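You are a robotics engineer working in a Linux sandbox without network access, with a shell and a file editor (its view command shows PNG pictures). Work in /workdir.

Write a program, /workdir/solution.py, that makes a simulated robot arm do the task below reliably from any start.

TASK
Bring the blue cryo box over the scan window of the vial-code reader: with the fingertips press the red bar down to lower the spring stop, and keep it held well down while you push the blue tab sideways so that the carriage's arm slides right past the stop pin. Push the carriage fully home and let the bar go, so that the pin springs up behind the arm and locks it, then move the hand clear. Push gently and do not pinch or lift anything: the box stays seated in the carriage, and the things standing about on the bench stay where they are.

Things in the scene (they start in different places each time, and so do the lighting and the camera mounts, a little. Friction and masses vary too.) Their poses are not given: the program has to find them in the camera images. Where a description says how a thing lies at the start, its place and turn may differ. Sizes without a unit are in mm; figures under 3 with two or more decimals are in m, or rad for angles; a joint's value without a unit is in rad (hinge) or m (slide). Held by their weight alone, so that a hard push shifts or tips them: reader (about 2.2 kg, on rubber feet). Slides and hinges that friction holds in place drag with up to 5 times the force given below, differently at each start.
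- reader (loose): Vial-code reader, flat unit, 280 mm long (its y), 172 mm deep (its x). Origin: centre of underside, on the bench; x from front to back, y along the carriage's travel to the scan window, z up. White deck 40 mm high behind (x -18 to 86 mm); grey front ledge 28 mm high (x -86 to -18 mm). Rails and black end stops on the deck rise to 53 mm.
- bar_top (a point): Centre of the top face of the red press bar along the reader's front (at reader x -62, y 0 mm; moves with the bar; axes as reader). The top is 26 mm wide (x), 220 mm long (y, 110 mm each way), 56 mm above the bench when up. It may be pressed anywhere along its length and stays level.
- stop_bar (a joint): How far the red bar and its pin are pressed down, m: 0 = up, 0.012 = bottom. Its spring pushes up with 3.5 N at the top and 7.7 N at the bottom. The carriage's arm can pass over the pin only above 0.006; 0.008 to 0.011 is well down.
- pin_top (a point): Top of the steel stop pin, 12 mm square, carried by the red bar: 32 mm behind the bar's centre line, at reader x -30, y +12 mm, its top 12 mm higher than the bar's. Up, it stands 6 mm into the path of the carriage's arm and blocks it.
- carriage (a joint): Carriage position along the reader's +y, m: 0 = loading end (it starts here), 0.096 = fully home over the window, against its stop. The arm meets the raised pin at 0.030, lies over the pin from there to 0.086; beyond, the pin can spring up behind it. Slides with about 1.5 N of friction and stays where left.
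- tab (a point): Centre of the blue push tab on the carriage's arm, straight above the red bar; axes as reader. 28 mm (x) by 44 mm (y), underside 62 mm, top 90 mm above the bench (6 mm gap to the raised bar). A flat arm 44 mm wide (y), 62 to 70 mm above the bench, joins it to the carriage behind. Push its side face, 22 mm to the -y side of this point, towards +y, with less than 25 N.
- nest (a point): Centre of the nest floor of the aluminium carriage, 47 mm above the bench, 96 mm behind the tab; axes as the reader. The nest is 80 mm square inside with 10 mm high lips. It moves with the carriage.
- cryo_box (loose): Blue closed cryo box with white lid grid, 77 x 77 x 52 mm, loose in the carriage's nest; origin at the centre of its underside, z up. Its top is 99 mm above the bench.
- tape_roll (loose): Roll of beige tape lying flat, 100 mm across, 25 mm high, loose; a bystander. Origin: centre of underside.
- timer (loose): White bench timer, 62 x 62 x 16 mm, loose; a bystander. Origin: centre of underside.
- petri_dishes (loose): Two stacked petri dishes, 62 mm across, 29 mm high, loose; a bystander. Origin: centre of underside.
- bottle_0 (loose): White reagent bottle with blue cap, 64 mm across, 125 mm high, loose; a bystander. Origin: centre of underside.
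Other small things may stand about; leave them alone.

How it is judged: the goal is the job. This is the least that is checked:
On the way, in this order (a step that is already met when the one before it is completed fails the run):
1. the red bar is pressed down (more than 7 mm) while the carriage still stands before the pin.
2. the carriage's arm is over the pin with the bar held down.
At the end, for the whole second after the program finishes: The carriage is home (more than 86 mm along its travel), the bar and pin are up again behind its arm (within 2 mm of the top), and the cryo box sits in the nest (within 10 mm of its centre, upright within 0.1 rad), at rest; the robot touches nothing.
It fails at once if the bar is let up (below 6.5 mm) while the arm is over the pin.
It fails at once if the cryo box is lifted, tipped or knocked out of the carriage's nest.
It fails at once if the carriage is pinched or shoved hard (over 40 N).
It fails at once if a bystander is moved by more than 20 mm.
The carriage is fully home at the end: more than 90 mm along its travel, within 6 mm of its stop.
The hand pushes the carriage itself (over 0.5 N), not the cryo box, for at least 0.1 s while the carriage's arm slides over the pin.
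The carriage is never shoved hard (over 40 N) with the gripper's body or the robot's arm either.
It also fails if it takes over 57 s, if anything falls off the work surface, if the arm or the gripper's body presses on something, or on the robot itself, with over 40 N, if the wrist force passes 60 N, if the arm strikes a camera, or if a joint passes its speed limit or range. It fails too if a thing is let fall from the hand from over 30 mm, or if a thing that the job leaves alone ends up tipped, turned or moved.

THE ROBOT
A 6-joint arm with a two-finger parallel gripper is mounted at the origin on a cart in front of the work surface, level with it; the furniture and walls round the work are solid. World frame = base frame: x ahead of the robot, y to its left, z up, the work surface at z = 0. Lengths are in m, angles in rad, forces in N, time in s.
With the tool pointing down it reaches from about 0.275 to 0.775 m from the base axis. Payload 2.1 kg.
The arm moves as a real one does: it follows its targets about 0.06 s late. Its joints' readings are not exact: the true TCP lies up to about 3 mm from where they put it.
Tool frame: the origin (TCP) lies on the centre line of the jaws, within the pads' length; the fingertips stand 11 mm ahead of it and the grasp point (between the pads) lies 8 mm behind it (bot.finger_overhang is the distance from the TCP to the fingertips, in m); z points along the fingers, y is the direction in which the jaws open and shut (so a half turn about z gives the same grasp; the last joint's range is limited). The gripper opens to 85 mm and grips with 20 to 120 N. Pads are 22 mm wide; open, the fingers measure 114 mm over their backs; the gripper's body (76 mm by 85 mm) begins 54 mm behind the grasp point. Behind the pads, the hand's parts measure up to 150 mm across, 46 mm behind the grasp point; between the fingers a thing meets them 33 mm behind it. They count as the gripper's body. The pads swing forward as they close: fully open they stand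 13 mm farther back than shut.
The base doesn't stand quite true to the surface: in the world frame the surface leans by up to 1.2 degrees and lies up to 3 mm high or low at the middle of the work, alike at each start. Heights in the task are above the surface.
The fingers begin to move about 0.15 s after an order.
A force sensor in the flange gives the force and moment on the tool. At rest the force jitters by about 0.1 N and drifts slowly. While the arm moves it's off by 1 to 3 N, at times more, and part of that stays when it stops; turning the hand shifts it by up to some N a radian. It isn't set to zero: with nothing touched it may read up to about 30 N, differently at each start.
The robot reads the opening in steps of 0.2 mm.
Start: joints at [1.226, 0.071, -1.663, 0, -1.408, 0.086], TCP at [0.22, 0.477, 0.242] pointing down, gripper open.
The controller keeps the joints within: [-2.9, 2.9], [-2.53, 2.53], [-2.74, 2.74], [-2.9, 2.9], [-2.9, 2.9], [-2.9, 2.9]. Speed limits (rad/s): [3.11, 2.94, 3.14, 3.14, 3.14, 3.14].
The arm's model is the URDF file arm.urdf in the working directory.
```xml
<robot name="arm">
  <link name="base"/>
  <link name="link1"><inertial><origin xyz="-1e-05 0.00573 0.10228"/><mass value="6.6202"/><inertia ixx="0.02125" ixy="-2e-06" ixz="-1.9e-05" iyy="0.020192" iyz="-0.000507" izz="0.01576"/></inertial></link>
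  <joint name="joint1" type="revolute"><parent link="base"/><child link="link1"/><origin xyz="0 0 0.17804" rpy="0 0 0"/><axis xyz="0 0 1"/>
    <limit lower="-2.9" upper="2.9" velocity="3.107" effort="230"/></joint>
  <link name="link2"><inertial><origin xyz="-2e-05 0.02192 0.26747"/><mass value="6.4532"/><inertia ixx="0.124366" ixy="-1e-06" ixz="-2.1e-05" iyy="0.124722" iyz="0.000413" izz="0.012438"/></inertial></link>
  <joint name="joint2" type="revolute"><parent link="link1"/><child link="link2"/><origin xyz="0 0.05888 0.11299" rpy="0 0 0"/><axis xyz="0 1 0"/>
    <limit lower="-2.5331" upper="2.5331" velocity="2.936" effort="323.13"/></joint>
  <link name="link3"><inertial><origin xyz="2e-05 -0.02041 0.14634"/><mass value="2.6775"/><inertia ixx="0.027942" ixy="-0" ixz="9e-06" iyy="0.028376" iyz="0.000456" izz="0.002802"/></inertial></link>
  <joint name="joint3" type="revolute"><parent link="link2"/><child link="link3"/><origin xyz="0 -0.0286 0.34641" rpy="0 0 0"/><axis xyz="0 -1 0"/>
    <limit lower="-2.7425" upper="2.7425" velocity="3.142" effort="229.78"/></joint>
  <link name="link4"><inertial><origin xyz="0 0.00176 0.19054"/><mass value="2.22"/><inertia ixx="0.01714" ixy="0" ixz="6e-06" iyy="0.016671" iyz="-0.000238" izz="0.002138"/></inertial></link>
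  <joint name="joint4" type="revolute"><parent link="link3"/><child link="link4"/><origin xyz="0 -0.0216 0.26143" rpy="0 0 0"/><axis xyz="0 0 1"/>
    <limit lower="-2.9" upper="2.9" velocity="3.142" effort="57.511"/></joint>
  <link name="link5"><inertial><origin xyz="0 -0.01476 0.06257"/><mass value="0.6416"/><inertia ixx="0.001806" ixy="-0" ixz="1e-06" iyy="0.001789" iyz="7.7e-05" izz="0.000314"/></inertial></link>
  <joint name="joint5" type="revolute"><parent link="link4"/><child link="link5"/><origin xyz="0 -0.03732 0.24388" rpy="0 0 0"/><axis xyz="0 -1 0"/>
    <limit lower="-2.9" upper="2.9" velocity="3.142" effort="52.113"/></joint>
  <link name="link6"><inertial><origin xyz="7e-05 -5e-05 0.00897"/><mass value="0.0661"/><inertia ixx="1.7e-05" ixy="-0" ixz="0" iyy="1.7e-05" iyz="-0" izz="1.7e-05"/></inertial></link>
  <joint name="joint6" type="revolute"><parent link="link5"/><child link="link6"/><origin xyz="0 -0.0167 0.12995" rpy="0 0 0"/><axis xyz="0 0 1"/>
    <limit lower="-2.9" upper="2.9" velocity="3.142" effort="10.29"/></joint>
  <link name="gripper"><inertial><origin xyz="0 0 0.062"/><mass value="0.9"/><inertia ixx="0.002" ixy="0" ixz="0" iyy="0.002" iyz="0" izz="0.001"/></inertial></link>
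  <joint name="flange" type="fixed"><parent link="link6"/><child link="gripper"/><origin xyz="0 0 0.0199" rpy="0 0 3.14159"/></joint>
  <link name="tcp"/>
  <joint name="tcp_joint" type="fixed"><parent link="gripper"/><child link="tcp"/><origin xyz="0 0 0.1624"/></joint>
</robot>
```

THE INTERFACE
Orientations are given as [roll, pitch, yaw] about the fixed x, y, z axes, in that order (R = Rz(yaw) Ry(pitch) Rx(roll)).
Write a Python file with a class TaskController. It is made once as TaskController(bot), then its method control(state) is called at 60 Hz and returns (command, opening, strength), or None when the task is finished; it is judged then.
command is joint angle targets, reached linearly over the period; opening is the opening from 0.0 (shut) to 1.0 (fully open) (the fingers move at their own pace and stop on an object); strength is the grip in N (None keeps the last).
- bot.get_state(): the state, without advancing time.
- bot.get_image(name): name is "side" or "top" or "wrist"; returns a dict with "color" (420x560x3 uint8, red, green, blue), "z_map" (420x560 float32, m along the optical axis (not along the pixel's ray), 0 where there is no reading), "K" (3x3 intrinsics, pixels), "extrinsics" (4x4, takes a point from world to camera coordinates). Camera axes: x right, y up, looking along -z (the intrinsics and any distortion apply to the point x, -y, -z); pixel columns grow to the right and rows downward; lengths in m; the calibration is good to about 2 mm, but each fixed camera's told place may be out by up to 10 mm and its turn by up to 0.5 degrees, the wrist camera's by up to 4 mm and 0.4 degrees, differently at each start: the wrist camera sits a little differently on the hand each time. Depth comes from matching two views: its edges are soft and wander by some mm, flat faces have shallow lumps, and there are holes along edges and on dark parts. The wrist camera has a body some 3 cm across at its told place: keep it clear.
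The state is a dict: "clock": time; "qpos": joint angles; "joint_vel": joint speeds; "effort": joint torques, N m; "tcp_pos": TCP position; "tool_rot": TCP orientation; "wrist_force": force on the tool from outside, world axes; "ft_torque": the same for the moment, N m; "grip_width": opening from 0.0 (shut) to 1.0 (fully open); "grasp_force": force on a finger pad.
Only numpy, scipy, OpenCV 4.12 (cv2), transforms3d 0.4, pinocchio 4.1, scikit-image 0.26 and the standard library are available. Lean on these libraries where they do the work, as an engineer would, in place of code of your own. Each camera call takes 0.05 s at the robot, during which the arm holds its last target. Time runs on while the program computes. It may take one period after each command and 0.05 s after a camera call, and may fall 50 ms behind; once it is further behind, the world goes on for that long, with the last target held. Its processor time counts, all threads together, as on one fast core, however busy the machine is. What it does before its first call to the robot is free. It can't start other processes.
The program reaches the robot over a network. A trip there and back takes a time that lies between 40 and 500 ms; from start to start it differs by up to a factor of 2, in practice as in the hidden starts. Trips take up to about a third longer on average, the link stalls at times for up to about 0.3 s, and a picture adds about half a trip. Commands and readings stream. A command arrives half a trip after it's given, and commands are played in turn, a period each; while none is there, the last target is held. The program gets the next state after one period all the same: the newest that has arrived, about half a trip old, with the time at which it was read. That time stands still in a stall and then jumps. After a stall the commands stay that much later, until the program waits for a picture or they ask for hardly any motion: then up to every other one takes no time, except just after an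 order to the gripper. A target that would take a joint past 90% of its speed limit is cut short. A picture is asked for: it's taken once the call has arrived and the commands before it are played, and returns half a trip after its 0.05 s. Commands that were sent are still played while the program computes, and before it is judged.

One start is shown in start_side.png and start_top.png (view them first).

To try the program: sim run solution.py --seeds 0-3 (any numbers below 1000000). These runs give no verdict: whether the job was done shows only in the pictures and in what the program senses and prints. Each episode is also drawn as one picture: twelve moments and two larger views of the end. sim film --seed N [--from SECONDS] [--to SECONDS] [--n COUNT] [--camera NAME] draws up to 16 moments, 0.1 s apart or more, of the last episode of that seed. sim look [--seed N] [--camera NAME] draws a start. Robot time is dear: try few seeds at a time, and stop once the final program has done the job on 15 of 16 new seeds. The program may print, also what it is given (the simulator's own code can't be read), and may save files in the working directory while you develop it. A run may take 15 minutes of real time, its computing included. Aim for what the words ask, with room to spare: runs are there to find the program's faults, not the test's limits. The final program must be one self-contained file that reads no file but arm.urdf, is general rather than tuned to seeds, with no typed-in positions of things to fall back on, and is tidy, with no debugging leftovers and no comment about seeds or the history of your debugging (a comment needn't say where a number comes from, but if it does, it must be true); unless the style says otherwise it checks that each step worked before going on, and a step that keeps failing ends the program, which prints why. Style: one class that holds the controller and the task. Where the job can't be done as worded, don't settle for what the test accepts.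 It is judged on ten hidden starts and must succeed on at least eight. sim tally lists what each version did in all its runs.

View /workdir/start_side.png

View /workdir/start_top.png

```bash
cd /workdir; ls -la; sim --help; sim run --help; sim look --help; sim film --help; nproc; python -V
```

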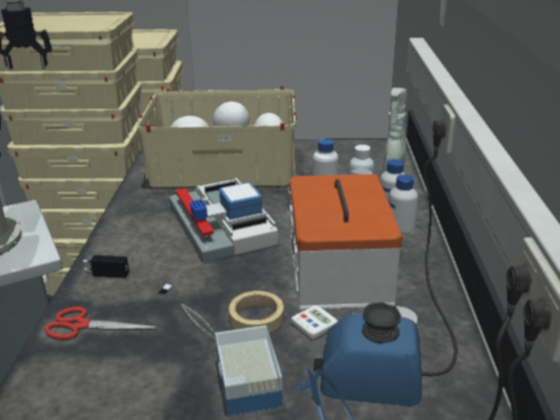

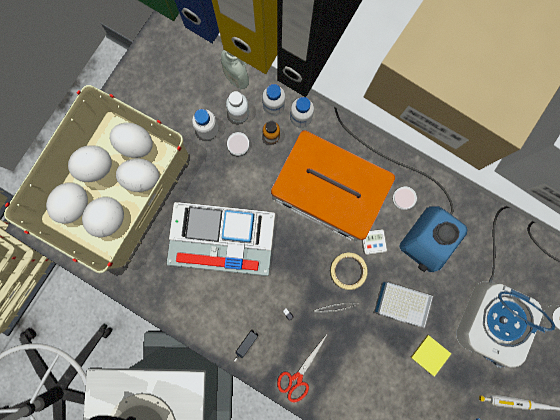

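```text
total 736
drwxr-xr-x  3 agent agent   4096 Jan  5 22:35 .
drwxr-xr-x 23 root  root    4096 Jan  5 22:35 ..
-rw-r--r--  1 agent agent   3038 Jan  1  1970 arm.urdf
drwxr-xr-x  2 agent agent   4096 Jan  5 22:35 pics
-rw-r--r--  1 agent agent 289523 Jan  1  1970 start_side.png
-rw-r--r--  1 agent agent 442441 Jan  1  1970 start_top.png
usage: sim [-h] {run,look,film,tally} ...

positional arguments:
  {run,look,film,tally}

options:
  -h, --help            show this help message and exit
usage: sim run [-h] [--seeds SEEDS] [--film] program

positional arguments:
  program

options:
  -h, --help     show this help message and exit
  --seeds SEEDS
  --film
usage: sim look [-h] [--seed SEED] [--camera CAMERA]

options:
  -h, --help       show this help message and exit
  --seed SEED
  --camera CAMERA
usage: sim film [-h] [--seed SEED] [--from START] [--to STOP] [--n N]
                [--camera CAMERA]

options:
  -h, --help       show this help message and exit
  --seed SEED
  --from START
  --to STOP
  --n N
  --camera CAMERA
4
Python 3.13.15
```

```bash
cd /workdir; for s in 1 2 3 4; do sim look --seed $s --camera top; done; sim look --seed 1 --camera wrist; sim look --seed 1; ls pics; sim tally
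```

```text
picture: /workdir/pics/look_1.png
picture: /workdir/pics/look_2.png
picture: /workdir/pics/look_3.png
picture: /workdir/pics/look_4.png
picture: /workdir/pics/look_5.png
picture: /workdir/pics/look_6.png
look_1.png
look_2.png
look_3.png
look_4.png
look_5.png
look_6.png
no runs yet
```

```bash
cd /workdir; python -c "
import cv2,numpy as np
I=[cv2.imread(f'pics/look_{i}.png') for i in range(1,7)]
print([i.shape for i in I])
I=[cv2.resize(i,(700,525)) for i in I]
cv2.imwrite('pics/m.png',np.vstack([np.hstack(I[:2]),np.hstack(I[2:4]),np.hstack(I[4:])]))"
```

View /workdir/pics/m.png

```text
[(420, 560, 3), (420, 560, 3), (420, 560, 3), (420, 560, 3), (420, 560, 3), (420, 560, 3)]
```

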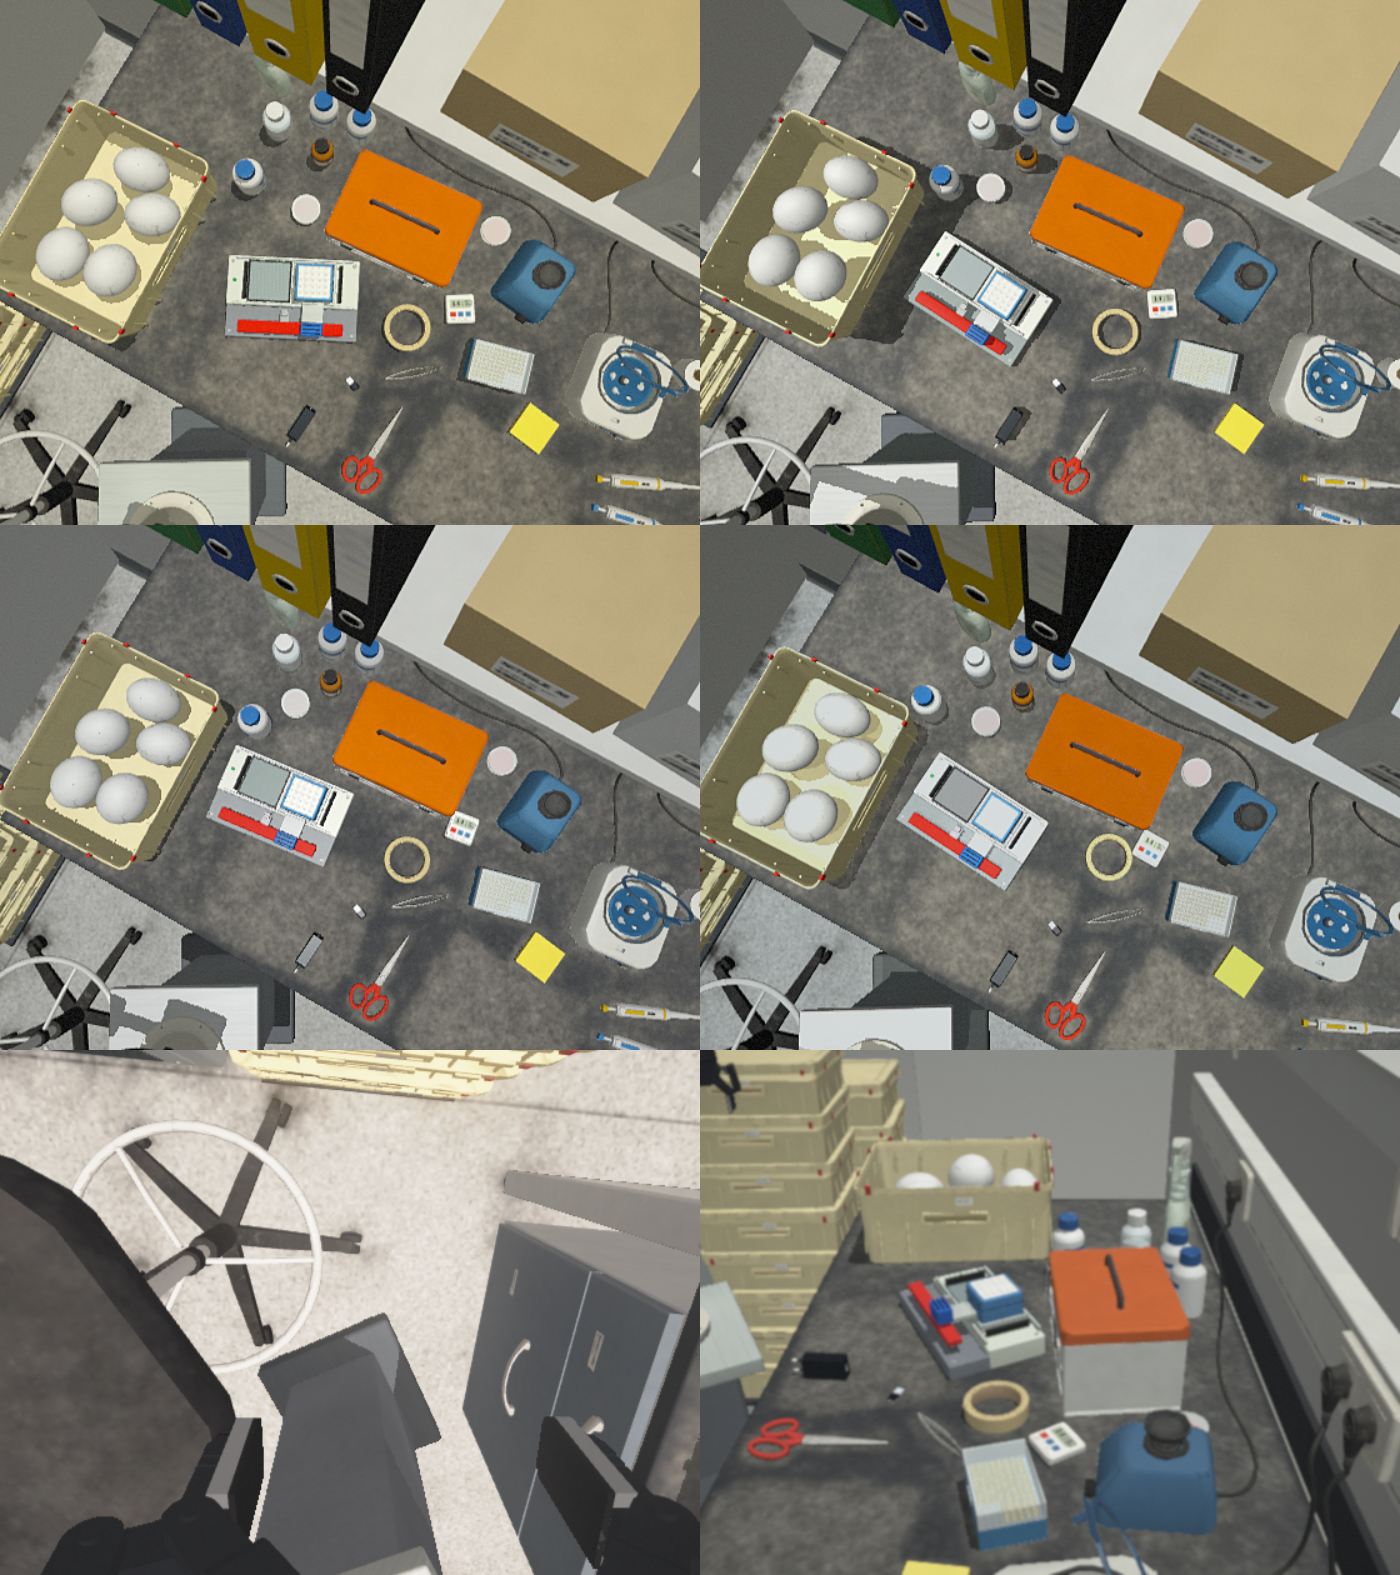

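```bash
cd /workdir; mkdir -p data; cat > grab.py <<'E'
import numpy as np, pickle, time
class TaskController:
    def __init__(s,bot): s.bot=bot
    def control(s,st):
        d={'st':st}
        for n in ('top','side','wrist'):
            d[n]=s.bot.get_image(n); print(n,s.bot.get_state()['clock'],d[n].keys())
        np.set_printoptions(precision=4,suppress=True)
        print(st,s.bot.finger_overhang)
        for n in ('top','wrist'): print(d[n]['K'],np.linalg.inv(d[n]['extrinsics']))
        pickle.dump(d,open('data/g_%d.pkl'%int(abs(st['wrist_force'][0])*1000),'wb'))
E
sim run grab.py --seeds 1-2; ls data
```

```text
seed 1: ran (2.47 s)
  peaks (forces smoothed over 0.04 s; joint_speed as a share of its limit): {'wrist_N': 0.02, 'joint_speed': 0.0}
  printed:
    top 0.2667 dict_keys(['color', 'z_map', 'K', 'extrinsics'])
    side 0.6667 dict_keys(['color', 'z_map', 'K', 'extrinsics'])
    wrist 1.0583 dict_keys(['color', 'z_map', 'K', 'extrinsics'])
    {'clock': 0.0, 'qpos': array([ 1.2255,  0.071 , -1.6637,  0.0001, -1.4077,  0.0865]), 'joint_vel': array([-0.0005,  0.0007, -0.003 , -0.0002,  0.0036,  0.003 ]), 'effort': array([  0.4589, -24.3859,  21.3033,  -0.7625,  -0.0273,   0.0055]), 'tcp_pos': array([0.2196, 0.4766, 0.2419]), 'tool_rot': array([3.1416, 0.0008, 1.139 ]), 'wrist_force': array([ 0.5788, -5.2766, -2.1879]), 'ft_torque': array([-0.0451,  0.0275, -0.0618]), 'grasp_force': 0.0, 'grip_width': 0.9996955503512881} 0.011
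    [[504.1419   0.     273.5756]
     [  0.     504.1419 199.8002]
     [  0.       0.       1.    ]] [[-0.0191  0.9928 -0.1182  0.4249]
     [-0.9998 -0.0194 -0.0014 -0.3551]
     [-0.0036  0.1182  0.993   1.3699]
     [ 0.      0.      0.      1.    ]]
    [[386.4618   0.     274.5702]
     [  0.     386.4618 212.6597]
     [  0.       0.       1.    ]] [[ 0.9082  0.3959  0.136   0.2367]
     [-0.4186  0.8593  0.2938  0.5601]
     [-0.0005 -0.3237  0.9462  0.3749]
     [ 0.      0.      0.      1.    ]]
seed 2: ran (2.71 s)
  peaks (forces smoothed over 0.04 s; joint_speed as a share of its limit): {'wrist_N': 0.02, 'joint_speed': 0.0}
  printed:
    top 0.3333 dict_keys(['color', 'z_map', 'K', 'extrinsics'])
    side 0.7917 dict_keys(['color', 'z_map', 'K', 'extrinsics'])
    wrist 1.275 dict_keys(['color', 'z_map', 'K', 'extrinsics'])
    {'clock': 0.0, 'qpos': array([ 1.2255,  0.071 , -1.6637,  0.0001, -1.4077,  0.0865]), 'joint_vel': array([-0.001 , -0.0015,  0.0023,  0.0012,  0.0019, -0.0027]), 'effort': array([  0.4576, -24.3911,  21.3001,  -0.7635,  -0.0334,  -0.0043]), 'tcp_pos': array([0.2196, 0.4766, 0.2419]), 'tool_rot': array([3.1416, 0.0008, 1.139 ]), 'wrist_force': array([-0.2272, -1.6396, -7.361 ]), 'ft_torque': array([ 0.0698,  0.0966, -0.0223]), 'grasp_force': 0.0, 'grip_width': 0.9996955503512881} 0.011
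    [[504.1419   0.     273.5756]
     [  0.     504.1419 199.8002]
     [  0.       0.       1.    ]] [[-0.0297  0.9896 -0.1407  0.4141]
     [-0.9995 -0.0313 -0.0091 -0.3647]
     [-0.0134  0.1403  0.99    1.403 ]
     [ 0.      0.      0.      1.    ]]
    [[386.4618   0.     274.5702]
     [  0.     386.4618 212.6597]
     [  0.       0.       1.    ]] [[ 0.9082  0.3959  0.136   0.2367]
     [-0.4186  0.8593  0.2938  0.5601]
     [-0.0005 -0.3237  0.9462  0.3749]
     [ 0.      0.      0.      1.    ]]
2 run
g_227.pkl
g_578.pkl
```

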